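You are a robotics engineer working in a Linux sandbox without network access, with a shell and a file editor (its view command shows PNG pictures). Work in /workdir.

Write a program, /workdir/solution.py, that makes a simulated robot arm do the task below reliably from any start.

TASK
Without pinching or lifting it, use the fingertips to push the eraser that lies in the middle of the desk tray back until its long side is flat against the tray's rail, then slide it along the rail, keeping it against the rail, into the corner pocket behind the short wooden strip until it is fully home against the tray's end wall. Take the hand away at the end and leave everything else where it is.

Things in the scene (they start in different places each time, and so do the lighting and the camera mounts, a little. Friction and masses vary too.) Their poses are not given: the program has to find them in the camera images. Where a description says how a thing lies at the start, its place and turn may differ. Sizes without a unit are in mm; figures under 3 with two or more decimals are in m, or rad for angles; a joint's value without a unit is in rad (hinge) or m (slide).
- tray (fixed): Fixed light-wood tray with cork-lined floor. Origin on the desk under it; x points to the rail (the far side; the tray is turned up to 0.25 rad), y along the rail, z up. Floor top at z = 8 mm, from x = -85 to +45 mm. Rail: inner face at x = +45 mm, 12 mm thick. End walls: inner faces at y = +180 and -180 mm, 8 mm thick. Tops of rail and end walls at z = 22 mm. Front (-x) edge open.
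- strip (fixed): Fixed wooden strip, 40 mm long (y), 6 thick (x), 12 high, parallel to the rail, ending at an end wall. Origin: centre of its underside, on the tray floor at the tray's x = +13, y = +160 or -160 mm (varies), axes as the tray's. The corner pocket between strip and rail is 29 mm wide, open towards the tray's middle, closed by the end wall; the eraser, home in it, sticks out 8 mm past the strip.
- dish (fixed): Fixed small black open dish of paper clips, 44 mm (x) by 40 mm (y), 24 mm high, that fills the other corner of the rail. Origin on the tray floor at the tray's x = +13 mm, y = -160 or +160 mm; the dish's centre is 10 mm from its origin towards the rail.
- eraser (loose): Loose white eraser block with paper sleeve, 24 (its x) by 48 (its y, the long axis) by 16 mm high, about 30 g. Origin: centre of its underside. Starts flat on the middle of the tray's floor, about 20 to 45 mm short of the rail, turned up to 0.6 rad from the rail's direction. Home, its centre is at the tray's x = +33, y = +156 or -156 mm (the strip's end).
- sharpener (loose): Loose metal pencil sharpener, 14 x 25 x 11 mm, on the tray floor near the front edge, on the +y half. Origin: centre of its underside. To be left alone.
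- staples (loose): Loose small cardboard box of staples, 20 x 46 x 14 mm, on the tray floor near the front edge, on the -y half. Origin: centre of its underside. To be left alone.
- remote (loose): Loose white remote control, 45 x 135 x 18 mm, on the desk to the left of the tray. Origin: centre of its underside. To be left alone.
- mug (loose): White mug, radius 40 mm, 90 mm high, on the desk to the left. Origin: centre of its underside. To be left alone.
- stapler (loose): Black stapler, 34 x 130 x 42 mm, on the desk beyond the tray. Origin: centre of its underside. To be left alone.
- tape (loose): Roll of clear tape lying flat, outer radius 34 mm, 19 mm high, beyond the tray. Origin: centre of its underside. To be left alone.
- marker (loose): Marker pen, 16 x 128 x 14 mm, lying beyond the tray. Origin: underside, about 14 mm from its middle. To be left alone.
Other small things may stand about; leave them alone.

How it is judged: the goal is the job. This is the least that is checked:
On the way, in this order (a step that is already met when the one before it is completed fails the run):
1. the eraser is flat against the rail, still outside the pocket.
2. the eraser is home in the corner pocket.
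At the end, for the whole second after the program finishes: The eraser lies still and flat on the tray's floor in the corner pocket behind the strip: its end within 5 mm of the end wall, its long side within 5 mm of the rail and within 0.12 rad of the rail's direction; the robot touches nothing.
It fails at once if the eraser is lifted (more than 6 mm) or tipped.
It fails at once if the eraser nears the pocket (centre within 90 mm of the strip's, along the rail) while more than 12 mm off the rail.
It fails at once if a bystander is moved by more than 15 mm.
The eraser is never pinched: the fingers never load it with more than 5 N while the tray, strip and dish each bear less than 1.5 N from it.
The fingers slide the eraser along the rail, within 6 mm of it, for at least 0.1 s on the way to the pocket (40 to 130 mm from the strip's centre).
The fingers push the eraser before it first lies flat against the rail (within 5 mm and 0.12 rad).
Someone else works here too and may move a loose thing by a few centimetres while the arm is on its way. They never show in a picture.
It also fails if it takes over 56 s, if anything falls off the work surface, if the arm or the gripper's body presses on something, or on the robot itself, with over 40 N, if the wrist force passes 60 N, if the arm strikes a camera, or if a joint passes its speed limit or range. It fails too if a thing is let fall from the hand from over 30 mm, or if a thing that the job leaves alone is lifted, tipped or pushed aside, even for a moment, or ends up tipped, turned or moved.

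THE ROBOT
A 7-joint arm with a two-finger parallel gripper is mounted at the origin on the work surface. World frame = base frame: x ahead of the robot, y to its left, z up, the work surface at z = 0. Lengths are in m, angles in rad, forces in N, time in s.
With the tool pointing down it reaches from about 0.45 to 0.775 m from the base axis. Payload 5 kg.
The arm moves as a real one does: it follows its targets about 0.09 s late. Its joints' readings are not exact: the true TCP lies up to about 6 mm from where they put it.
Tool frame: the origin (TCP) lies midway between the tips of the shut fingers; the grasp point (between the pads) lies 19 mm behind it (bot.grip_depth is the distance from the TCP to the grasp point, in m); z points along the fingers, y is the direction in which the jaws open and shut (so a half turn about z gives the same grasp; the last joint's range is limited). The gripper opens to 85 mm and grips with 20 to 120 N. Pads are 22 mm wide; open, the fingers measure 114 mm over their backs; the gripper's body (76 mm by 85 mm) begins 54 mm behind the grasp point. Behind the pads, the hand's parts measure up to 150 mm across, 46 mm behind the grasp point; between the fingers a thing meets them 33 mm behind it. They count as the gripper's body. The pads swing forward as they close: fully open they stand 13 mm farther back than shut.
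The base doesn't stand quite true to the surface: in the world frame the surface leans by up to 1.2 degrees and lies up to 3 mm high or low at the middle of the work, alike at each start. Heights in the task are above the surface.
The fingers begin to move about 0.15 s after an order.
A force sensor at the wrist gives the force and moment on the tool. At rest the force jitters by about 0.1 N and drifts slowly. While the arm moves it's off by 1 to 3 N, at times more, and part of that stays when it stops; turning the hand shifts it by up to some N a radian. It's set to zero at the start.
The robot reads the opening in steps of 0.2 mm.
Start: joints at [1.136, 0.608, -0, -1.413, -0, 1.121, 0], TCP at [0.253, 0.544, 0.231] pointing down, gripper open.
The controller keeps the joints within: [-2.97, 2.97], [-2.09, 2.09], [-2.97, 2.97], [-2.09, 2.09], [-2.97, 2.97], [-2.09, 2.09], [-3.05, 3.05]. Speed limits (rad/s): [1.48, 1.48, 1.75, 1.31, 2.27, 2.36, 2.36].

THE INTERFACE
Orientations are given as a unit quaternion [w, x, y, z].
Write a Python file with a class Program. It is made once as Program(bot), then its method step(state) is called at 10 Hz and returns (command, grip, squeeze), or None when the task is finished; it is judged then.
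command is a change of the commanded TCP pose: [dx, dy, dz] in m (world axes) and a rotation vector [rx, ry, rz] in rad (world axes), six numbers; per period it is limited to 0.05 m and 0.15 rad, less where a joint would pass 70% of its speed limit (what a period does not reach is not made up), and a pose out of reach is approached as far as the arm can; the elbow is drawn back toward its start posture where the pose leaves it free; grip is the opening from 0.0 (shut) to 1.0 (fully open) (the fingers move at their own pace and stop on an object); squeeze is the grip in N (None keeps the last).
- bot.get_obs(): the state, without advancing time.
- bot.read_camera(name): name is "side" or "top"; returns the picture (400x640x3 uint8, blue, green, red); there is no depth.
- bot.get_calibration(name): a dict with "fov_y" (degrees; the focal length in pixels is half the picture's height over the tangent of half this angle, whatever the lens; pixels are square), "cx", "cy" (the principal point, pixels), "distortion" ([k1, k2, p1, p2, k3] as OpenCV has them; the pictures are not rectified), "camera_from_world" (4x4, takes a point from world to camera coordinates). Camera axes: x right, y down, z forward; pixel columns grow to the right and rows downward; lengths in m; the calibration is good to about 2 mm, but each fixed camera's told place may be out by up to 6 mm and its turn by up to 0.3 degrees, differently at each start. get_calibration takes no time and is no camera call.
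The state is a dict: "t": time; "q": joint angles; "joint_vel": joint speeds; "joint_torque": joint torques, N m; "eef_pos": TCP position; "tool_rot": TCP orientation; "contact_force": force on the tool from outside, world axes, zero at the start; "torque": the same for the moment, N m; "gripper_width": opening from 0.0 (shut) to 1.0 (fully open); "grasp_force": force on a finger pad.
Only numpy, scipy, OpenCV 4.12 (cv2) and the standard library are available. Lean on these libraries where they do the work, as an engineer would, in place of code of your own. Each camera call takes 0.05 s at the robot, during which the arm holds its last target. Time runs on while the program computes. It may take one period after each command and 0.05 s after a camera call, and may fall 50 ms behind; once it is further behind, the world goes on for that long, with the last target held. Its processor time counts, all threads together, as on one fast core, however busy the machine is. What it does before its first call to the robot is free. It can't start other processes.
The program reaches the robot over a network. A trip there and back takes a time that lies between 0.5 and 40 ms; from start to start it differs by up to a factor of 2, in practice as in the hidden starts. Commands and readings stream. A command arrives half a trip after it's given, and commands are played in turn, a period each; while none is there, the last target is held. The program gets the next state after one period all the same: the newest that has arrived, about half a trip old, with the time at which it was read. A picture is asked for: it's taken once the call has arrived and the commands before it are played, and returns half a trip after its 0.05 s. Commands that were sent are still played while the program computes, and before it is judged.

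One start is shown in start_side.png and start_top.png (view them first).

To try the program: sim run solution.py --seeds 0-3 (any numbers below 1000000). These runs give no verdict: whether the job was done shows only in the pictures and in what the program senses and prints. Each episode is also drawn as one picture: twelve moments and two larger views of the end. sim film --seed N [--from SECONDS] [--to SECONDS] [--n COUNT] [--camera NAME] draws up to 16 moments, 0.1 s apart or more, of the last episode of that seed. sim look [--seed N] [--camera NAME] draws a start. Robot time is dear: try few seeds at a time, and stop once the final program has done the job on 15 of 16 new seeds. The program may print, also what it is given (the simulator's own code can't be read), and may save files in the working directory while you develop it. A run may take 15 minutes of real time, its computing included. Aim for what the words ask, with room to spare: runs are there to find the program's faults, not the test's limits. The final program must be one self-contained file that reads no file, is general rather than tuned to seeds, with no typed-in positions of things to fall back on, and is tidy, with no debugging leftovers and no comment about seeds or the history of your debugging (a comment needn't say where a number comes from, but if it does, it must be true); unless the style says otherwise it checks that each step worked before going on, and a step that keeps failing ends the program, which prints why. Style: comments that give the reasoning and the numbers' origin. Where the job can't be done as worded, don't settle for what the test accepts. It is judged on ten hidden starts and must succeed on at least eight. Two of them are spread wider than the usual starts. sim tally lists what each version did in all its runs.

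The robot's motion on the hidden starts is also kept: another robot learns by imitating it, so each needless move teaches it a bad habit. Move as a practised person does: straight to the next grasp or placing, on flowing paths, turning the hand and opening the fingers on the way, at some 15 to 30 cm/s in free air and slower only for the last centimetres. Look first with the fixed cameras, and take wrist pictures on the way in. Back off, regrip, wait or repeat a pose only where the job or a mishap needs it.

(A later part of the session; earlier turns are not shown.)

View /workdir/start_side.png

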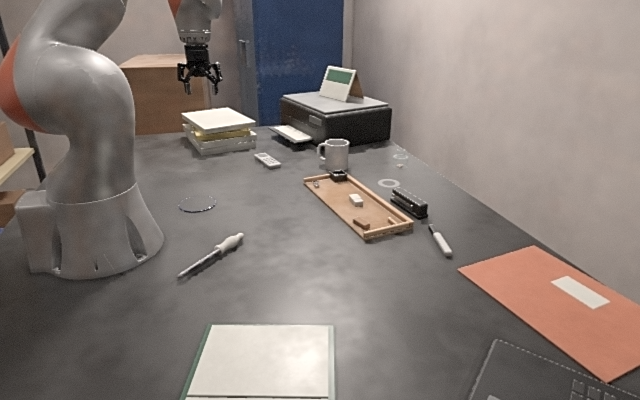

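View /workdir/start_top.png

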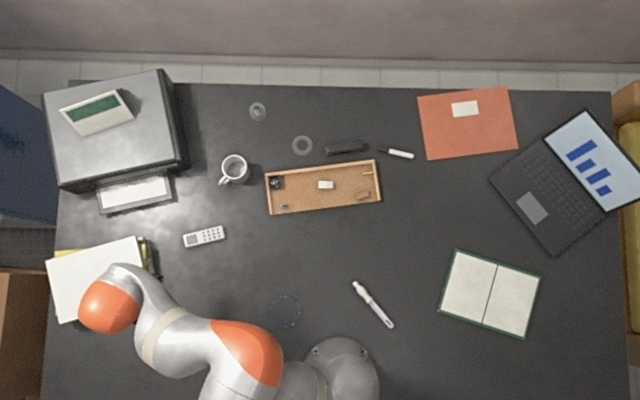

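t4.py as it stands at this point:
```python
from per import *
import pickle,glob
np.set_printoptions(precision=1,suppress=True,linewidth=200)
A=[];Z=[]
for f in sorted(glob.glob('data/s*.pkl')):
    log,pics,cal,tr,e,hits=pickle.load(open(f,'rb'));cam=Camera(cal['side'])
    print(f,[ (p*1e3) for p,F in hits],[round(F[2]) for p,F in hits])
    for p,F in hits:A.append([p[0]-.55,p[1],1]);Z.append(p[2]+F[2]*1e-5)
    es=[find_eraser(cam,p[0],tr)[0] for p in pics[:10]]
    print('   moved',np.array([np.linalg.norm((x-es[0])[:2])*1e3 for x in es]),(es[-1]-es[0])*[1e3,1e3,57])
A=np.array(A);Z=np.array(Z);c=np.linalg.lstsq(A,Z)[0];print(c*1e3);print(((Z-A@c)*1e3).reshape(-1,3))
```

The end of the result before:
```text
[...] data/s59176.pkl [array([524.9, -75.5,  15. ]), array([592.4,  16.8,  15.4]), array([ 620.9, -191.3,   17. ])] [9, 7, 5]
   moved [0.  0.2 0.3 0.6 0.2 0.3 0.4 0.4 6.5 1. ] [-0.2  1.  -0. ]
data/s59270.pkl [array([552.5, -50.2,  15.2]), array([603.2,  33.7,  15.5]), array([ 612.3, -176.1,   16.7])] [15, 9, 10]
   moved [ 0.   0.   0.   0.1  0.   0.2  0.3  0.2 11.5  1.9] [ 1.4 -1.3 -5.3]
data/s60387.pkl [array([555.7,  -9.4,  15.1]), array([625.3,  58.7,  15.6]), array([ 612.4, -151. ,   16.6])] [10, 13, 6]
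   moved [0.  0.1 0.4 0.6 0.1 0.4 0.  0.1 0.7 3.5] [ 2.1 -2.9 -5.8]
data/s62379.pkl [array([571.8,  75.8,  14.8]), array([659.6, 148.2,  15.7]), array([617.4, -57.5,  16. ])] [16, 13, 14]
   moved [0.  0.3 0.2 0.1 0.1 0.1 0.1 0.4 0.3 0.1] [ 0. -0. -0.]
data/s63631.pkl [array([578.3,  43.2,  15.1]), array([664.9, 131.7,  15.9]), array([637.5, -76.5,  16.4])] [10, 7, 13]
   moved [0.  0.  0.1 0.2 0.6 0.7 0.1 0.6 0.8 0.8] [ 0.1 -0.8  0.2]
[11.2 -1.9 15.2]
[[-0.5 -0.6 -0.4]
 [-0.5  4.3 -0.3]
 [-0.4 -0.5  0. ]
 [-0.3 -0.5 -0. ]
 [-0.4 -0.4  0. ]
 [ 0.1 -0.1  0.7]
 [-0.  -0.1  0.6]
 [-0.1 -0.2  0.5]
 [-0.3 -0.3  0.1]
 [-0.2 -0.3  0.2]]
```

```bash
cd /workdir; cat >> t4.py <<'E'
k=np.abs(Z-A@c)<.002;c=np.linalg.lstsq(A[k],Z[k])[0];print(c*1e3,np.abs(Z-A@c)[k].max()*1e3,k.sum())
E
python3 t4.py | tail -1
cat > solution.py <<'E'
"""Push the eraser flat against the tray's rail, then slide it along the rail into the corner pocket.

The top camera finds the tray, the pocket's side and the eraser before the arm moves. Over the tray the
arm hides that view, so the side camera takes over: it shows fingertips and eraser in one picture, which
cancels the errors of the camera mounts and of the arm. Both pushes end on the wrist's force.

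A planar pose is (x, y, yaw), a hand pose (x, y, z, yaw). At the tray's yaw the jaws open along the rail.
"""
import cv2
import numpy as np
from scipy.interpolate import BSpline
from scipy.optimize import least_squares
from scipy.spatial.transform import Rotation
from scipy.special import expit

MM = 1e-3
PERIOD = 0.1

# Sizes from the task's description, in the tray's frame, heights counted from the tray's floor.
RAIL_X = 45 * MM
WALL_Y = 180 * MM
HALF_WIDTH, HALF_LENGTH, ERASER_HEIGHT = 12 * MM, 24 * MM, 16 * MM
HOME_X, HOME_Y = RAIL_X - HALF_WIDTH, WALL_Y - HALF_LENGTH
HALF_PAD = 11 * MM
FULL_OPENING = 85 * MM
PAD_THICKNESS = 7 * MM   # read from the side pictures

# The tray's floor as the arm's joints report it: height at (0.55, 0) and slopes along x and y. This is the
# base's lean plus the arm's own error, a plane fitted to 29 touches all over the work area (residuals
# under 0.4 mm). Tapping the floor in each run would be a hard knock: that contact has about 38 N/mm.
FLOOR_HEIGHT, FLOOR_SLOPE, FLOOR_ORIGIN = 15.1 * MM, np.array([0.0125, -0.0044]), np.array([0.55, 0.0])

PUSH_HEIGHT = 5 * MM     # tips clear of the floor, with 11 mm of pad on the eraser
LOOK_HEIGHT = 32 * MM    # well over the eraser, yet low enough to have the tray behind the tips in the picture
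HOVER_HEIGHT = 22 * MM   # lowest height at which the tips still pass over the eraser
CLEAR_HEIGHT = 100 * MM
PUSH_OPENING = 0.2       # 17 mm: two contacts well apart on the 48 mm side, so the eraser turns with the hand

FREE_SPEED, NEAR_SPEED, SLIDE_SPEED, PUSH_SPEED = 0.28, 0.12, 0.10, 0.06
TOUCH_SPEED = 0.01       # sideways contact has about 11 N/mm and is felt one to two periods late
TOUCH_ZONE = 4 * MM      # covers the cameras' error in where a stop lies
ACCELERATION = 0.45
TURN_RATE = 1.0          # rad/s, under the 0.15 rad that a period allows
CONTACT_FORCE = 5.0      # above the 1 to 3 N by which the sensor is off in motion

# With the tool upright, the elbow meets its limit 0.41 m from the base axis (seen at the tray's height).
# Nearer in, the hand leans so that the wrist, 0.30 m up the tool, stays outside this radius.
WRIST_RADIUS, TOOL_LENGTH = 0.42, 0.30

ATTEMPTS = 3


class Failure(Exception):
    """A step that cannot be made to work; the message says why."""


# ---------------------------------------------------------------- geometry

def box(x0, x1, y0, y1, z0, z1):
    """Corners of a box given in mm; every second corner belongs to its top."""
    return MM * np.array([[x, y, z] for x in (x0, x1) for y in (y0, y1) for z in (z0, z1)], float)


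ERASER = box(-12, 12, -24, 24, 0, 16)
TRAY = np.array([box(-85, 57, -188, 188, -8, 0), box(45, 57, -188, 188, -8, 14),
                 box(-85, 57, 180, 188, -8, 14), box(-85, 57, -188, -180, -8, 14)])


def heading(yaw):
    return np.array([np.cos(yaw), np.sin(yaw)])


def turn(yaw):
    c, s = heading(yaw)
    return np.array([[c, -s], [s, c]])


def wrap_half_turn(angle):
    return (angle + np.pi / 2) % np.pi - np.pi / 2


def floor_z(xy):
    return FLOOR_HEIGHT + (xy - FLOOR_ORIGIN) @ FLOOR_SLOPE


def place(points, frame):
    """World coordinates of points (or hand poses) given in a planar frame on the tray's floor."""
    out = np.array(points, float)
    out[..., :2] = out[..., :2] @ turn(frame[2]).T + frame[:2]
    out[..., 2] += floor_z(out[..., :2])
    out[..., 3:] += frame[2]
    return out


def relative(pose, frame):
    """A planar pose as seen from a planar frame; a half turn makes no difference to the eraser."""
    return np.r_[(pose[:2] - frame[:2]) @ turn(frame[2]), wrap_half_turn(pose[2] - frame[2])]


def absolute(pose, frame):
    return np.r_[turn(frame[2]) @ pose[:2] + frame[:2], pose[2] + frame[2]]


def curve(*controls):
    """A smooth path from the first to the last control pose that cuts the corners at the others."""
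    degree = min(3, len(controls) - 1)
    knots = np.r_[[0] * degree, np.linspace(0, 1, len(controls) - degree + 1), [1] * degree]
    return BSpline(knots, np.array(controls, float), degree)(np.linspace(0, 1, 200))


def hand_lean(xy):
    return np.arcsin(max(0.0, WRIST_RADIUS - np.hypot(*xy)) / TOOL_LENGTH)


def hand_rotation(pose):
    tangent = np.array([-pose[1], pose[0], 0]) / np.hypot(*pose[:2])
    return Rotation.from_rotvec(tangent * hand_lean(pose[:2])) * Rotation.from_euler("xz", [np.pi, pose[3]])


def tool_rotation(state):
    return Rotation.from_quat(np.roll(state["tool_rot"], -1))


# ---------------------------------------------------------------- vision

class Camera:
    def __init__(self, calibration):
        focal = 200 / np.tan(np.radians(calibration["fov_y"]) / 2)
        self.matrix = np.array([[focal, 0, calibration["cx"]], [0, focal, calibration["cy"]], [0, 0, 1]])
        self.distortion = np.asarray(calibration["distortion"], float)
        transform = np.asarray(calibration["camera_from_world"], float)
        self.rotation = transform[:3, :3]
        self.centre = -self.rotation.T @ transform[:3, 3]

    def project(self, points):
        local = (np.reshape(points, (-1, 3)) - self.centre) @ self.rotation.T
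        pixels = cv2.projectPoints(local, np.zeros(3), np.zeros(3), self.matrix, self.distortion)[0]
        return pixels.reshape(np.shape(points)[:-1] + (2,))

    def locate(self, pixels, height):
        """World x, y of what the pixels show, if it lies at that height over the tray's floor."""
        flat = cv2.undistortPoints(np.reshape(pixels, (-1, 1, 2)).astype(float), self.matrix, self.distortion)
        rays = np.c_[flat[:, 0], np.ones(len(flat))] @ self.rotation
        drop = floor_z(self.centre[:2]) + height - self.centre[2]
        return self.centre[:2] + rays[:, :2] * (drop / (rays[:, 2] - rays[:, :2] @ FLOOR_SLOPE))[:, None]


def outside(shapes, pixels):
    """Signed distance of pixels from a union of convex shapes, each given by its projected corners."""
    distance = np.inf
    for corners in shapes:
        hull = corners[cv2.convexHull(corners.astype(np.float32), returnPoints=False)[:, 0]]
        edges = np.roll(hull, -1, 0) - hull
        normals = edges[:, ::-1] * [1, -1] / (np.hypot(*edges.T)[:, None] + 1e-9)
        distance = np.minimum(distance, (normals @ pixels.T - (normals * hull).sum(1)[:, None]).max(0))
    return distance


def coverage(shapes, pixels, blur):
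    return expit(-outside(shapes, pixels) / blur)


def pixels_near(shapes, margin):
    """The picture's pixels that lie in the shapes or within the margin of them."""
    corners = np.reshape(shapes, (-1, 2))
    low = np.maximum(corners.min(0) - margin, 0).astype(int)
    high = np.minimum(corners.max(0) + margin + 1, [640, 400]).astype(int)
    pixels = np.mgrid[low[0]:high[0], low[1]:high[1]].reshape(2, -1).T
    return pixels[outside(shapes, pixels) < margin]


def sample(image, pixels):
    return image[pixels[:, 1], pixels[:, 0]]


def refine(residual, guess, scale):
    """Least squares from a guess, with the parameters scaled to about a pixel. Gives (result, rms)."""
    fit = least_squares(lambda step: residual(guess + step * scale), np.zeros(len(guess)),
                        method="lm", max_nfev=30, xtol=3e-3, ftol=3e-3)
    return guess + fit.x * scale, np.sqrt(np.mean(fit.fun ** 2))


def cork_colour(camera, image, tray):
    middle = camera.project(place([box(-60, 30, -90, 90, 0, 0)], tray))
    return np.median(sample(image, pixels_near(middle, 0)), 0)


def find_tray(camera, image):
    """The tray's pose: the wood-coloured patch of its size, then a fit of its outline. None if not seen."""
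    blue, _, red = cv2.split(image.astype(np.float32))
    warmth = cv2.GaussianBlur((red - blue) / (red + blue + 10), (0, 0), 1)
    misfit, pose = 40 * MM, None
    for threshold in (0.12, 0.16, 0.20):   # the light's colour varies
        mask = cv2.morphologyEx((warmth > threshold).astype(np.uint8), cv2.MORPH_OPEN, np.ones((3, 3)))
        for contour in cv2.findContours(mask, cv2.RETR_EXTERNAL, cv2.CHAIN_APPROX_SIMPLE)[0]:
            if cv2.contourArea(contour) < 2000:   # the tray covers about 4800 pixels
                continue
            centre, size, degrees = cv2.minAreaRect(camera.locate(contour, 7 * MM).astype(np.float32))
            error = np.hypot(min(size) - 142 * MM, max(size) - 376 * MM)
            if error < misfit:
                yaw = wrap_half_turn(np.radians(degrees + 90 * (size[0] > size[1])))
                # The outline spans x = -85 to 57 mm, so the origin lies 14 mm beyond its centre.
                misfit, pose = error, np.r_[centre + 14 * MM * heading(yaw), yaw]
    if pose is None:
        return None
    outline = camera.project(place(TRAY, pose))
    pixels = pixels_near(outline, 6)
    distance, seen = outside(outline, pixels), sample(red - blue, pixels)
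    desk, wood = np.median(seen[distance > 3]), np.median(seen[np.abs(distance + 4) < 2])
    rim = np.abs(distance) < 4
    pixels, seen = pixels[rim], np.clip((seen[rim] - desk) / (wood - desk), 0, 1)
    return refine(lambda p: coverage(camera.project(place(TRAY, p)), pixels, 0.5) - seen,
                  pose, np.array([3 * MM, 3 * MM, 0.02]))[0]


def find_pocket_side(camera, image, tray):
    """+1 or -1: the end of the rail that the black dish does not fill."""
    def redness(side):
        corner = camera.project(place([box(6, 40, side * 145, side * 175, 12, 12)], tray))
        return np.median(sample(image[..., 2].astype(float) - image[..., 0], pixels_near(corner, 0)))
    return max((1, -1), key=redness)


def find_eraser(camera, image, tray, region, hand=()):
    """The eraser's pose, sought with its centre in a box of the tray's frame. None if it is not seen.

    hand holds the outlines of whatever stands in front of it; those pixels are left out.
    """
    cork = cork_colour(camera, image, tray)
    # Blue beyond the cork's share of it: zero on cork, lit or shaded, and high on anything white.
    white = (image[..., 0] - image[..., 2] * np.float32(cork[0] / cork[2])) / np.float32(cork[2])
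    tray_outline = camera.project(place(TRAY, tray))

    def usable(pixels):
        keep = outside(tray_outline, pixels) < -1   # the grey desk counts as white too
        return pixels[keep & (outside(hand, pixels) > 1)]

    candidates = usable(pixels_near(camera.project(place([region], tray)), 0))
    if len(candidates) == 0:
        return None
    blob = sample(cv2.blur(white, (5, 5)) - cv2.blur(white, (19, 19)), candidates)
    centre = camera.locate(candidates[np.argmax(blob)], ERASER_HEIGHT)[0]

    def shading(pose, pixels, blur):
        """Brightness of top, sides and background that suits a pose best, and what is left unexplained."""
        corners = camera.project(place(ERASER, pose))
        top = coverage([corners[1::2]], pixels, blur)
        basis = np.c_[top, coverage([corners], pixels, blur) - top, np.ones(len(pixels))]
        seen = sample(white, pixels)
        # The sides may be out of sight; a weak prior holds them at 0.4 of the top.
        prior = np.array([0.4, -1, 0])
        levels = np.linalg.solve(basis.T @ basis + np.outer(prior, prior) + 1e-6 * np.eye(3), basis.T @ seen)
        return levels, basis @ levels - seen

    def surroundings(pose, margin):
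        return usable(pixels_near(camera.project(place([ERASER], pose)), margin))

    pixels = surroundings(np.r_[centre, tray[2]], 6)
    pose = min((np.r_[centre, tray[2] + yaw] for yaw in np.linspace(-1.2, 1.2, 9)),
               key=lambda p: np.sum(shading(p, pixels, 0.8)[1] ** 2))
    for margin, blur in ((4, 0.6), (3, 0.4)):
        pixels = surroundings(pose, margin)
        if len(pixels) < 80:
            return None
        pose, rms = refine(lambda p: shading(p, pixels, blur)[1], pose, np.array([3 * MM, 3 * MM, 0.1]))
    contrast = shading(pose, pixels, blur)[0][0]
    print('   eraser fit contrast %.2f rms/contrast %.2f n %d' % (contrast, rms / contrast, len(pixels)))  #DBG
    if contrast < 0.1 or rms > 0.3 * contrast:
        return None
    return np.r_[pose[:2], tray[2] + wrap_half_turn(pose[2] - tray[2])]


def finger_outlines(camera, tip, rotation, opening, length):
    """The outlines of both fingertips up to a length in mm."""
    inner = opening * FULL_OPENING / 2 / MM
    outer = inner + PAD_THICKNESS / MM
    pads = np.array([box(-11, 11, s * inner, s * outer, -length, 0) for s in (1, -1)])
    return camera.project(pads @ rotation.as_matrix().T + tip)


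def find_fingers(camera, image, tray, tip, rotation, opening):
    """By how many pixels the black fingertips lie off where the arm puts them. None if they are not seen."""
    # The red channel tells black from cork best; the clip makes the white eraser count as cork.
    dark = 1 - np.minimum(image[..., 2] / np.float32(cork_colour(camera, image, tray)[2]), 1)
    fingers = finger_outlines(camera, tip, rotation, opening, 40)
    pixels = pixels_near(finger_outlines(camera, tip, rotation, opening, 10), 3)

    # Two camera mounts and the arm together are out by up to about 25 mm, or 10 pixels.
    shifts = np.mgrid[-10:11, -10:11].reshape(2, -1).T
    template = coverage(fingers, pixels, 0.5)
    shifted = pixels + shifts[:, None]
    shift = shifts[np.argmax(dark[shifted[..., 1], shifted[..., 0]] @ (template - template.mean()))]
    pixels = pixels + shift
    seen = sample(dark, pixels)

    def shading(offset):
        basis = np.c_[coverage(fingers + offset, pixels, 0.4), np.ones(len(pixels))]
        levels = np.linalg.lstsq(basis, seen, rcond=None)[0]
        return levels, basis @ levels - seen

    shift, rms = refine(lambda offset: shading(offset)[1], shift.astype(float), 1.0)
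    contrast = shading(shift)[0][0]
    print('   finger fit', shift.round(2), 'contrast %.2f rms/contrast %.2f' % (contrast, rms / contrast))  #DBG
    return shift if contrast > 0.25 and rms < 0.35 * contrast else None


# ---------------------------------------------------------------- the job

class Program:
    """The job is one generator that yields a command each period."""

    def __init__(self, bot):
        self.bot = bot
        self.top = Camera(bot.get_calibration("top"))
        self.side = Camera(bot.get_calibration("side"))
        self.state = bot.get_obs()
        self.rotation = tool_rotation(self.state)   # the commanded pose: rotation, and position with yaw
        x_axis = self.rotation.apply([1, 0, 0])
        self.pose = np.r_[self.state["eef_pos"], np.arctan2(x_axis[1], x_axis[0])]
        self.speed = 0.0
        self.grip = PUSH_OPENING
        self.tray = self.eraser = None   # planar poses in the arm's frame
        self.tray_from_top = None        # the tray in the top camera's frame, which is never corrected
        self.pocket_side = 0
        self.job = self.run()

    def step(self, state):
        self.state = state
        command = next(self.job, None)
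        self.dbg(command)  #DBG
        return None if command is None else (command, self.grip, 20.0)

    def run(self):
        try:
            self.survey()
            for _ in range(ATTEMPTS):
                problem = yield from self.attempt()
                if problem is None:
                    print("The eraser is home.")
                    return
                print("Mishap:", problem)
            raise Failure(f"{ATTEMPTS} attempts failed; the last because {problem}")
        except Failure as failure:
            print("Stopped:", failure)
            yield from self.rise()

    def attempt(self):
        """The job from wherever the eraser lies now. Returns what went wrong, or None."""
        if self.on_rail():
            yield from self.reach_eraser_end()
        else:
            problem = (yield from self.reach_eraser_side()) or (yield from self.push_to_rail())
            if problem:
                yield from self.rise()
                yield from self.look_again()
                return problem
            yield from self.round_the_corner()
        seated = yield from self.slide_home()
        yield from self.withdraw()
        if self.seen_home() and seated:
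            return None
        if not seated:
            return "the slide did not end at the end wall"
        return "the eraser is not seen in the pocket"

    # ------------------------------------------------------------ looking

    def survey(self):
        """Find everything from the top, and move the side camera's frame onto the top camera's."""
        for _ in range(ATTEMPTS):
            top, side = self.bot.read_camera("top"), self.bot.read_camera("side")
            tray = find_tray(self.top, top)
            if tray is None:
                continue
            eraser = find_eraser(self.top, top, tray, box(-70, 36, -100, 100, 16, 16))
            if eraser is None:
                continue
            x, y, _ = relative(eraser, tray) / MM
            from_side = find_eraser(self.side, side, tray, box(x - 25, x + 25, y - 50, y + 50, 16, 16))
            if from_side is None:
                continue
            self.side.centre[:2] += (eraser - from_side)[:2]
            self.tray_from_top, self.tray, self.eraser = tray, tray.copy(), eraser
            self.pocket_side = find_pocket_side(self.top, top, tray)
            print('tray', tray.round(3), 'eraser', (relative(eraser, tray) * [1e3, 1e3, 1]).round(2), 'side', self.pocket_side, 'cam', ((eraser - from_side) * [1e3, 1e3, 1]).round(2))  #DBG
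            return
        raise Failure("the cameras do not show the tray with the eraser in it")

    def snapshot(self):
        """A side picture with the hand's position, rotation and opening at that moment."""
        image = self.bot.read_camera("side")
        after = self.bot.get_obs()
        # The picture is taken at the start of the call's 0.05 s, while the arm may still be catching up.
        share = np.clip(0.05 / max(after["t"] - self.state["t"], 1e-3), 0, 1)
        tip = share * self.state["eef_pos"] + (1 - share) * after["eef_pos"]
        self.pics.append((image, self.state, after, self.side.centre.copy(), self.tray.copy()))  #DBG
        return image, tip, tool_rotation(after), after["gripper_width"]

    def align_with_fingers(self, image, tip, rotation, opening):
        """Shift the side camera and all it has seen into the arm's frame. False if no fingers are seen."""
        shift = find_fingers(self.side, image, self.tray, tip, rotation, opening)
        if shift is None:
            return False
        error = self.side.locate(self.side.project(tip) + shift, tip[2] - floor_z(tip[:2]))[0] - tip[:2]
        print('   hand-eye', (error * 1e3).round(1))  #DBG
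        for position in (self.side.centre, self.tray, self.eraser):
            position[:2] -= error
        return True

    def track_eraser(self, image, tip, rotation, opening):
        """Update the eraser's pose from a snapshot. False if it is not seen."""
        fingers = finger_outlines(self.side, tip, rotation, opening, 80)
        found = find_eraser(self.side, image, self.tray, box(-70, 36, -165, 165, 16, 16), fingers)
        if found is not None:
            self.eraser = found
            print('   t %.1f eraser' % self.state['t'], (relative(found, self.tray) * [1e3, 1e3, 1]).round(2))  #DBG
        return found is not None

    def look_again(self):
        for _ in range(ATTEMPTS):
            yield self.move(self.pose)
            if self.track_eraser(*self.snapshot()):
                return
        raise Failure("the eraser is nowhere to be seen in the tray")

    def on_rail(self):
        x, _, yaw = relative(self.eraser, self.tray)
        return x > HOME_X - 3.5 * MM and abs(yaw) < 0.15

    def seen_home(self):
        """Check the result from the top, where eraser and tray are seen in one frame."""
        image = self.bot.read_camera("top")
        self.pics.append((image, self.tray_from_top))  #DBG
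        found = find_eraser(self.top, image, self.tray_from_top, box(-70, 36, -165, 165, 16, 16))
        if found is None:
            return False
        x, y, yaw = local = relative(found, self.tray_from_top)
        print('   final', (local * [1e3, 1e3, 1]).round(2))  #DBG
        self.eraser = absolute(local, self.tray)
        return x > HOME_X - 4 * MM and y * self.pocket_side > HOME_Y - 4 * MM and abs(yaw) < 0.1

    # ------------------------------------------------------------ moving

    def move(self, pose):
        """The command that takes the commanded pose to a hand pose in one period."""
        rotation = hand_rotation(pose)
        command = np.r_[pose[:3] - self.pose[:3], (rotation * self.rotation.inv()).as_rotvec()]
        self.pose, self.rotation = np.array(pose), rotation
        self.speed = np.linalg.norm(command[:3]) / PERIOD
        return command

    def glide(self, path, speed, end_speed=0.0):
        """Commands along a path, speeding up from the present speed and braking to the end speed."""
        steps = np.diff(path, axis=0)
        lengths = np.linalg.norm(steps[:, :3], axis=1) + 1e-9
        along = np.cumsum(lengths) - lengths / 2
        speeds = np.min([np.sqrt(np.maximum(speed ** 2, self.speed ** 2 - 2 * ACCELERATION * along)),
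                         np.sqrt(self.speed ** 2 + 2 * ACCELERATION * along),
                         np.sqrt(end_speed ** 2 + 2 * ACCELERATION * (lengths.sum() - along)),
                         TURN_RATE * lengths / (np.abs(steps[:, 3]) + 1e-12)], axis=0)
        times = np.r_[0, np.cumsum(lengths / speeds)]
        for t in np.linspace(0, times[-1], max(1, round(times[-1] / PERIOD)) + 1)[1:]:
            yield self.move(np.array([np.interp(t, times, column) for column in path.T]))

    def until_contact(self, commands, direction):
        """Play commands until something resists along a direction. True if it did."""
        forces = []
        for_median = 12
        while True:
            forces.append(-self.state["contact_force"] @ direction)
            # The sensor's offset wanders, so the force is taken against its median over the last second.
            if forces[-1] - np.median(forces[-for_median:]) > CONTACT_FORCE:
                self.speed = 0.0
                return True
            command = next(commands, None)
            if command is None:
                return False
            yield command

    def push(self, path, speed, direction):
        """Follow a path that ends just short of a stop, then creep on to it. True if a stop was felt."""
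        def commands():
            yield from self.glide(path, speed, TOUCH_SPEED)
            yield from self.glide(curve(self.pose, self.pose + np.r_[3 * TOUCH_ZONE * direction, 0]),
                                  TOUCH_SPEED, TOUCH_SPEED)
        return (yield from self.until_contact(commands(), direction))

    def tray_axis(self, x, y):
        """A direction on the tray's floor, in the world."""
        return place([x, y, 0], self.tray) - place([0, 0, 0], self.tray)

    def in_tray(self, x, y, height=PUSH_HEIGHT, yaw=0.0):
        return place([x, y, height, yaw], self.tray)

    def hand_in_tray(self):
        """The fingertips' measured x, y in the tray's frame."""
        return relative(self.state["eef_pos"], self.tray)[:2]

    def behind_eraser(self, gap, height):
        """The hand pose square to the eraser's near long side, with a gap between them."""
        return place([-HALF_WIDTH - HALF_PAD - gap, 0, height, 0], self.eraser)

    def rise(self):
        height = self.pose[2] - floor_z(self.pose[:2])
        if height < CLEAR_HEIGHT - MM:
            yield from self.glide(curve(self.pose, self.pose + [0, 0, CLEAR_HEIGHT - height, 0]), FREE_SPEED)

    def fly_to(self, goal, end_speed):
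        """One arc from a pose high over the desk, coming down on the goal from above."""
        above = np.r_[goal[:2], min(self.pose[2], goal[2] + 0.13), goal[3]]   # the mug is 90 mm high
        middle = (self.pose + above) / 2
        if np.hypot(*(above - self.pose)[:2]) > 0.3:
            # A long way bows outwards, as the straight line may pass too near the base for the elbow.
            middle[:2] *= max(1.0, 0.5 / np.hypot(*middle[:2]))
        yield from self.glide(curve(self.pose, middle, above, goal), FREE_SPEED, end_speed)

    # ------------------------------------------------------------ the steps

    def reach_eraser_side(self):
        """Bring the fingertips down behind the eraser, with a last look on the way. Returns what went wrong."""
        self.grip = PUSH_OPENING
        sink = (LOOK_HEIGHT - HOVER_HEIGHT) / 3
        # The gap of 14 mm is for the errors that the look is about to remove.
        yield from self.fly_to(self.behind_eraser(14 * MM, LOOK_HEIGHT), sink / PERIOD)
        yield self.move(self.pose - [0, 0, sink, 0])
        snapshot = self.snapshot()
        # Each fit takes up to a period, so the hand sinks on between them, staying above the eraser.
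        yield self.move(self.pose - [0, 0, sink, 0])
        if not self.align_with_fingers(*snapshot):
            return "the fingertips are not seen"
        yield self.move(self.pose - [0, 0, sink, 0])
        if not self.track_eraser(*snapshot):
            return "the eraser is not seen beside the fingertips"

        # If someone has moved the eraser, cross over to it at this height first.
        goal = self.behind_eraser(6 * MM, PUSH_HEIGHT)
        x, y, yaw = relative(self.pose[[0, 1, 3]], self.eraser)
        gap = -x - HALF_WIDTH - HALF_PAD
        if gap < 5 * MM or abs(y) > 25 * MM or abs(yaw) > 0.25:
            over = self.behind_eraser(12 * MM, HOVER_HEIGHT)
            path = curve(self.pose, over, over, self.behind_eraser(12 * MM, PUSH_HEIGHT), goal)
        else:
            path = curve(self.pose, self.behind_eraser(min(gap, 12 * MM), PUSH_HEIGHT + 3 * MM), goal)
        if (yield from self.until_contact(self.glide(path, PUSH_SPEED, PUSH_SPEED), np.array([0, 0, -1]))):
            return "the fingertips came down on something"
        return None

    def push_to_rail(self):
        """Push the eraser to the rail, turning it square on the way. Returns what went wrong."""
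        x, y, yaw = relative(self.eraser, self.tray)
        xs = np.linspace(x, max(HOME_X - TOUCH_ZONE, x + MM), 60)
        yaws = yaw * np.clip(np.linspace(1, -0.15, 60), 0, 1)   # square a little before the rail
        # Pushed along its own normal, the eraser does not slip on the fingers. But off the rail it must
        # keep 90 mm from the strip's centre (y = 70 mm), so it may drift that way only up to 50 mm.
        ys = y + np.cumsum(np.tan(np.clip(yaws, -0.6, 0.6))) * (xs[1] - xs[0])
        ys = self.pocket_side * np.minimum(self.pocket_side * ys, max(self.pocket_side * y, 50 * MM))
        tips = np.array([xs, ys]) - (HALF_WIDTH + HALF_PAD) * heading(yaws)
        path = np.vstack([curve(self.pose, self.in_tray(*tips[:, 0], yaw=yaw)),
                          place(np.c_[tips.T, np.full(60, PUSH_HEIGHT), yaws], self.tray)[1:]])
        inwards = self.tray_axis(1, 0)
        touched = yield from self.push(path, PUSH_SPEED, inwards)
        short = HOME_X - HALF_WIDTH - HALF_PAD - self.hand_in_tray()[0]
        print('   rail touched', touched, 'short %.1f' % (short * 1e3), 'planned y %.1f' % (ys[-1] * 1e3))  #DBG

        yield self.move(self.pose - np.r_[4 * MM * inwards, 0])
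        snapshot = self.snapshot()
        yield self.move(self.pose - np.r_[3 * MM * inwards, 0])
        if not touched or abs(short) > 6 * MM:
            return "the push did not end with the eraser at the rail"
        # The touch tells where the rail is better than the cameras do.
        self.tray[:2] -= short * inwards[:2]
        self.side.centre[:2] -= short * inwards[:2]
        if not self.track_eraser(*snapshot) or not self.on_rail():
            return "the eraser is not seen flat against the rail"
        return None

    def slide_pose(self, y, height=PUSH_HEIGHT, inset=0.0):
        """The hand pose for the slide, with the back of the shut fingers at y along the rail.

        The fingers keep 7 mm from the rail and are turned 0.08 rad, so that they meet the eraser's outer
        rear corner. A push there steers its nose into the rail.
        """
        return self.in_tray(RAIL_X - HALF_PAD - 7 * MM + inset, y - self.pocket_side * PAD_THICKNESS,
                            height, -0.08 * self.pocket_side)

    def eraser_tail(self, gap):
        """The tray's y at a gap behind the eraser's rear end."""
        return relative(self.eraser, self.tray)[1] - self.pocket_side * (HALF_LENGTH + gap)

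    def round_the_corner(self):
        """From the eraser's long side round to its rear end in one curve, shutting the fingers."""
        self.grip = 0.0
        x = relative(self.pose, self.tray)[0]
        beside = self.in_tray(x, self.eraser_tail(0))
        corner = self.in_tray(x, self.eraser_tail(PAD_THICKNESS + 18 * MM))
        path = curve(self.pose, beside, corner, self.slide_pose(self.eraser_tail(18 * MM)),
                     self.slide_pose(self.eraser_tail(6 * MM)))
        yield from self.glide(path, SLIDE_SPEED, PUSH_SPEED)

    def reach_eraser_end(self):
        """Come down behind an eraser that is already on the rail."""
        self.grip = 0.0
        goal = self.slide_pose(self.eraser_tail(12 * MM))
        yield from self.fly_to(self.slide_pose(self.eraser_tail(12 * MM), HOVER_HEIGHT), 0.03)
        if (yield from self.until_contact(self.glide(curve(self.pose, goal), 0.03), np.array([0, 0, -1]))):
            raise Failure("the fingertips came down on something behind the eraser")

    def slide_home(self):
        """Slide the eraser along the rail to the end wall. True if it was felt to stop there."""
        side, along = self.pocket_side, self.tray_axis(0, self.pocket_side)
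        # Closing in on the rail by 2 mm on the way, the fingers' friction holds the tail to it as well.
        goal = self.slide_pose(side * (HOME_Y - HALF_LENGTH - TOUCH_ZONE), inset=2 * MM)
        touched = yield from self.push(curve(self.pose, goal), SLIDE_SPEED, along)
        short = HOME_Y - HALF_LENGTH - PAD_THICKNESS - side * self.hand_in_tray()[1]
        print('   wall touched', touched, 'short %.1f' % (short * 1e3))  #DBG
        return touched and abs(short) < 10 * MM

    def withdraw(self):
        """Back off first, so as not to drag the eraser up, then rise out of the top camera's way."""
        back = np.r_[self.tray_axis(0, -self.pocket_side), 0]
        yield self.move(self.pose + 4 * MM * back)
        away = self.in_tray(0, -self.pocket_side * 20 * MM, CLEAR_HEIGHT)
        yield from self.glide(curve(self.pose, self.pose + 12 * MM * back,
                                    self.pose + 30 * MM * back + [0, 0, 60 * MM, 0], away), FREE_SPEED)

    pics = []  #DBG
    log = []  #DBG
    def dbg(self, command):  #DBG
        import pickle  #DBG
        self.log.append((self.state, self.pose.copy(), None if self.tray is None else self.tray.copy()))  #DBG
        if command is None: pickle.dump((self.log, self.pics, {n: self.bot.get_calibration(n) for n in ('top', 'side')}), open('data/r%d.pkl' % int(self.tray_from_top[0] * 1e4), 'wb'))  #DBG
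E
cat > t5.py <<'E'
from solution import *
import pickle,glob,time
for f in sorted(glob.glob('data/s*.pkl')):
    log,pics,cal,tr,e,hits=pickle.load(open(f,'rb'))
    class B:
        def get_calibration(s,n):return cal[n]
        def get_obs(s):return pics[k][2]
        def read_camera(s,n):return pics[k][n=='top']
    k=0;P=Program(B());t=time.process_time();P.survey();print('%.2f'%(time.process_time()-t))
    for k in (8,9,10,11):
        P.state=pics[k][2];s=P.snapshot();t=time.process_time();P.align_with_fingers(*s);t1=time.process_time()
        if k<10:P.track_eraser(*s);print('   %.3f %.3f'%(t1-t,time.process_time()-t1))
E
python3 t5.py
```

```text
[12.1 -4.5 15.1] 0.24332625745271225 29
   eraser fit contrast 0.39 rms/contrast 0.06 n 273
   eraser fit contrast 0.29 rms/contrast 0.10 n 289
tray [ 0.44   0.155 -0.11 ] eraser [-6.13 26.92  0.4 ] side 1 cam [ 2.37 -1.41  0.  ]
0.13
   finger fit [-0.01 -1.22] contrast 0.71 rms/contrast 0.20
   hand-eye [1.5 9.1]
   eraser fit contrast 0.30 rms/contrast 0.10 n 276
   t 5.5 eraser [-5.46 24.97  0.36]
   0.011 0.032
   finger fit [0.28 0.31] contrast 0.67 rms/contrast 0.21
   hand-eye [ 0.4 -2.6]
   eraser fit contrast 0.36 rms/contrast 0.10 n 267
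   t 6.8 eraser [-5.71 25.18  0.36]
   0.010 0.032
   finger fit [-0.21 -0.22] contrast 0.64 rms/contrast 0.23
   hand-eye [-0.2  2.1]
   finger fit [0.66 1.03] contrast 0.89 rms/contrast 0.16
   hand-eye [ 0.2 -6.9]
   eraser fit contrast 0.36 rms/contrast 0.07 n 270
   eraser fit contrast 0.26 rms/contrast 0.13 n 278
tray [0.445 0.161 0.224] eraser [-6.51 18.28 -0.06] side -1 cam [-3.13 31.71  0.08]
0.13
   finger fit [-1.31 -2.94] contrast 0.78 rms/contrast 0.21
   hand-eye [-0.  22.5]
   eraser fit contrast 0.23 rms/contrast 0.11 n 286
   t 5.5 eraser [-4.62 20.81 -0.11]
   0.010 0.039
   finger fit [-0.18  0.4 ] contrast 0.75 rms/contrast 0.22
   hand-eye [-0.9 -2.6]
   eraser fit contrast 0.27 rms/contrast 0.16 n 262
   t 6.8 eraser [-4.92 23.81 -0.03]
   0.010 0.027
   finger fit [0.51 0.21] contrast 0.50 rms/contrast 0.38
   finger fit [-0.05  0.15] contrast 0.60 rms/contrast 0.28
   hand-eye [-0.4 -0.8]
   eraser fit contrast 0.45 rms/contrast 0.07 n 274
   eraser fit contrast 0.30 rms/contrast 0.09 n 349
tray [ 0.449  0.046 -0.248] eraser [  0.66 -28.25  -0.38] side 1 cam [ 6.180e+00  1.187e+01 -1.000e-02]
0.12
   finger fit [ 1.82 -1.7 ] contrast 0.81 rms/contrast 0.16
   hand-eye [6.3 9.4]
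   eraser fit contrast 0.23 rms/contrast 0.11 n 349
   t 5.4 eraser [  0.78 -27.52  -0.38]
   0.011 0.032
   finger fit [-0.2  -0.17] contrast 0.71 rms/contrast 0.24
   hand-eye [-0.3  1.2]
   eraser fit contrast 0.25 rms/contrast 0.12 n 351
   t 6.7 eraser [  0.73 -27.84  -0.38]
   0.009 0.042
   finger fit [0.15 0.91] contrast 0.65 rms/contrast 0.27
   hand-eye [-1.1 -6.8]
   finger fit [-0.2  -1.26] contrast 0.86 rms/contrast 0.14
   hand-eye [1.  6.7]
   eraser fit contrast 0.37 rms/contrast 0.06 n 283
   eraser fit contrast 0.26 rms/contrast 0.07 n 314
tray [0.47  0.062 0.143] eraser [ -9.21 -17.27  -0.09] side -1 cam [ 3.15 13.59  0.02]
0.12
   finger fit [ 1.19 -0.81] contrast 0.55 rms/contrast 0.22
   hand-eye [3.8 3.9]
   eraser fit contrast 0.24 rms/contrast 0.14 n 316
   t 5.4 eraser [ -9.15 -21.01  -0.15]
   0.009 0.047
   finger fit [0.94 0.37] contrast 0.50 rms/contrast 0.22
   hand-eye [ 2.  -2.8]
   eraser fit contrast 0.19 rms/contrast 0.12 n 306
   t 6.6 eraser [ -7.62 -15.72  -0.16]
   0.013 0.041
   finger fit [0.09 1.28] contrast 0.46 rms/contrast 0.24
   hand-eye [-1.5 -9. ]
   finger fit [-0.4  -0.72] contrast 0.49 rms/contrast 0.26
   hand-eye [-0.   3.9]
   eraser fit contrast 0.46 rms/contrast 0.06 n 270
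   eraser fit contrast 0.35 rms/contrast 0.07 n 276
tray [ 0.532  0.056 -0.217] eraser [-5.96 19.64 -0.16] side -1 cam [ 0.46  9.24 -0.02]
0.14
   finger fit [-1.4  -0.36] contrast 0.54 rms/contrast 0.20
   hand-eye [-3.3  3.5]
   eraser fit contrast 0.29 rms/contrast 0.08 n 279
   t 5.5 eraser [-5.94 19.18 -0.15]
   0.018 0.043
   finger fit [-0.96 -6.42] contrast 0.55 rms/contrast 0.26
   hand-eye [ 6.7 44.9]
   eraser fit contrast 0.29 rms/contrast 0.08 n 277
   t 6.7 eraser [-5.81 19.55 -0.16]
   0.017 0.037
   finger fit [1.39 7.17] contrast 0.46 rms/contrast 0.26
   hand-eye [-10.  -55.1]
   finger fit [ 0.34 -2.04] contrast 0.63 rms/contrast 0.17
   hand-eye [ 3.7 10.4]
   eraser fit contrast 0.39 rms/contrast 0.07 n 270
   eraser fit contrast 0.27 rms/contrast 0.09 n 411
tray [ 0.59  -0.088  0.136] eraser [-12.36  21.25   0.35] side -1 cam [15.03  9.8   0.07]
0.15
   finger fit [ 3.71 -2.2 ] contrast 0.61 rms/contrast 0.24
   hand-eye [11.7  8.5]
   eraser fit contrast 0.25 rms/contrast 0.12 n 309
   t 5.4 eraser [-11.16  20.42   0.25]
   0.011 0.041
   finger fit [0.13 0.01] contrast 0.59 rms/contrast 0.25
   hand-eye [ 0.3 -0.1]
   eraser fit contrast 0.35 rms/contrast 0.11 n 339
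   t 6.7 eraser [-12.31  21.55   0.29]
   0.013 0.052
   finger fit [-8.97 -1.68] contrast 0.50 rms/contrast 0.34
   hand-eye [-20.3  15.6]
   finger fit [11.62  5.25] contrast 0.50 rms/contrast 0.29
   hand-eye [ 16.9 -27.3]
   eraser fit contrast 0.46 rms/contrast 0.06 n 269
   eraser fit contrast 0.36 rms/contrast 0.10 n 415
tray [ 0.591 -0.071  0.043] eraser [-6.44  3.99  0.54] side 1 cam [5.46 8.9  0.05]
0.14
   finger fit [ 2.01 -0.86] contrast 0.74 rms/contrast 0.24
   hand-eye [6.1 2.9]
   eraser fit contrast 0.40 rms/contrast 0.10 n 285
   t 5.4 eraser [-4.71  3.29  0.36]
   0.010 0.037
   finger fit [0.15 2.14] contrast 0.64 rms/contrast 0.31
   hand-eye [ -3.5 -11.1]
   eraser fit contrast 0.38 rms/contrast 0.09 n 315
   t 6.6 eraser [-5.65  3.49  0.47]
   0.022 0.038
   finger fit [ 0.04 -1.5 ] contrast 0.67 rms/contrast 0.29
   hand-eye [3.4 8.9]
   finger fit [-0.87  1.29] contrast 0.47 rms/contrast 0.49
   eraser fit contrast 0.38 rms/contrast 0.05 n 274
   eraser fit contrast 0.36 rms/contrast 0.10 n 358
tray [ 0.603 -0.045 -0.061] eraser [-12.21  28.86   0.35] side 1 cam [-0.71 -2.22  0.03]
0.14
   finger fit [ 0.66 -0.57] contrast 0.87 rms/contrast 0.15
   hand-eye [2.7 2.9]
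   eraser fit contrast 0.37 rms/contrast 0.14 n 310
   t 5.4 eraser [-12.69  29.07   0.37]
   0.011 0.035
   finger fit [0.58 0.71] contrast 0.69 rms/contrast 0.23
   hand-eye [ 0.3 -4.4]
   eraser fit contrast 0.29 rms/contrast 0.22 n 287
   t 6.6 eraser [-10.04  25.44   0.23]
   0.012 0.037
   finger fit [-0.68  0.07] contrast 0.73 rms/contrast 0.24
   hand-eye [-2. -0.]
   finger fit [3.08 9.05] contrast 0.46 rms/contrast 0.45
   eraser fit contrast 0.40 rms/contrast 0.06 n 275
   eraser fit contrast 0.29 rms/contrast 0.11 n 292
tray [ 0.622  0.049 -0.203] eraser [-5.71 11.08  0.15] side -1 cam [8.05 3.   0.02]
0.13
   finger fit [ 3.02 -2.08] contrast 0.86 rms/contrast 0.16
   hand-eye [12.1 10.8]
   eraser fit contrast 0.29 rms/contrast 0.12 n 281
   t 5.5 eraser [-5.53 10.32  0.13]
   0.009 0.033
   finger fit [-0.04  2.49] contrast 0.81 rms/contrast 0.19
   hand-eye [ -5.  -15.5]
   eraser fit contrast 0.30 rms/contrast 0.11 n 288
   t 6.8 eraser [-5.62 11.16  0.13]
   0.027 0.031
   finger fit [-0.92 -2.3 ] contrast 0.48 rms/contrast 0.41
   finger fit [ 0.21 -1.81] contrast 0.63 rms/contrast 0.26
   hand-eye [4.1 9. ]
   eraser fit contrast 0.43 rms/contrast 0.07 n 278
   eraser fit contrast 0.28 rms/contrast 0.09 n 300
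tray [ 0.635  0.029 -0.131] eraser [-8.87 -3.54  0.06] side 1 cam [8.66 3.48 0.03]
0.13
   finger fit [ 0.65 -1.21] contrast 0.77 rms/contrast 0.12
   hand-eye [4.3 7. ]
   eraser fit contrast 0.29 rms/contrast 0.10 n 297
   t 5.4 eraser [-8.77 -4.26  0.03]
   0.011 0.031
   finger fit [0.   0.29] contrast 0.63 rms/contrast 0.16
   hand-eye [-0.6 -1.8]
   eraser fit contrast 0.29 rms/contrast 0.10 n 301
   t 6.6 eraser [-8.67 -4.29  0.03]
   0.009 0.031
   finger fit [0.01 0.17] contrast 0.53 rms/contrast 0.23
   hand-eye [-0.5 -1.2]
   finger fit [ 0.52 -0.49] contrast 0.56 rms/contrast 0.25
   hand-eye [2.3 2.1]
```

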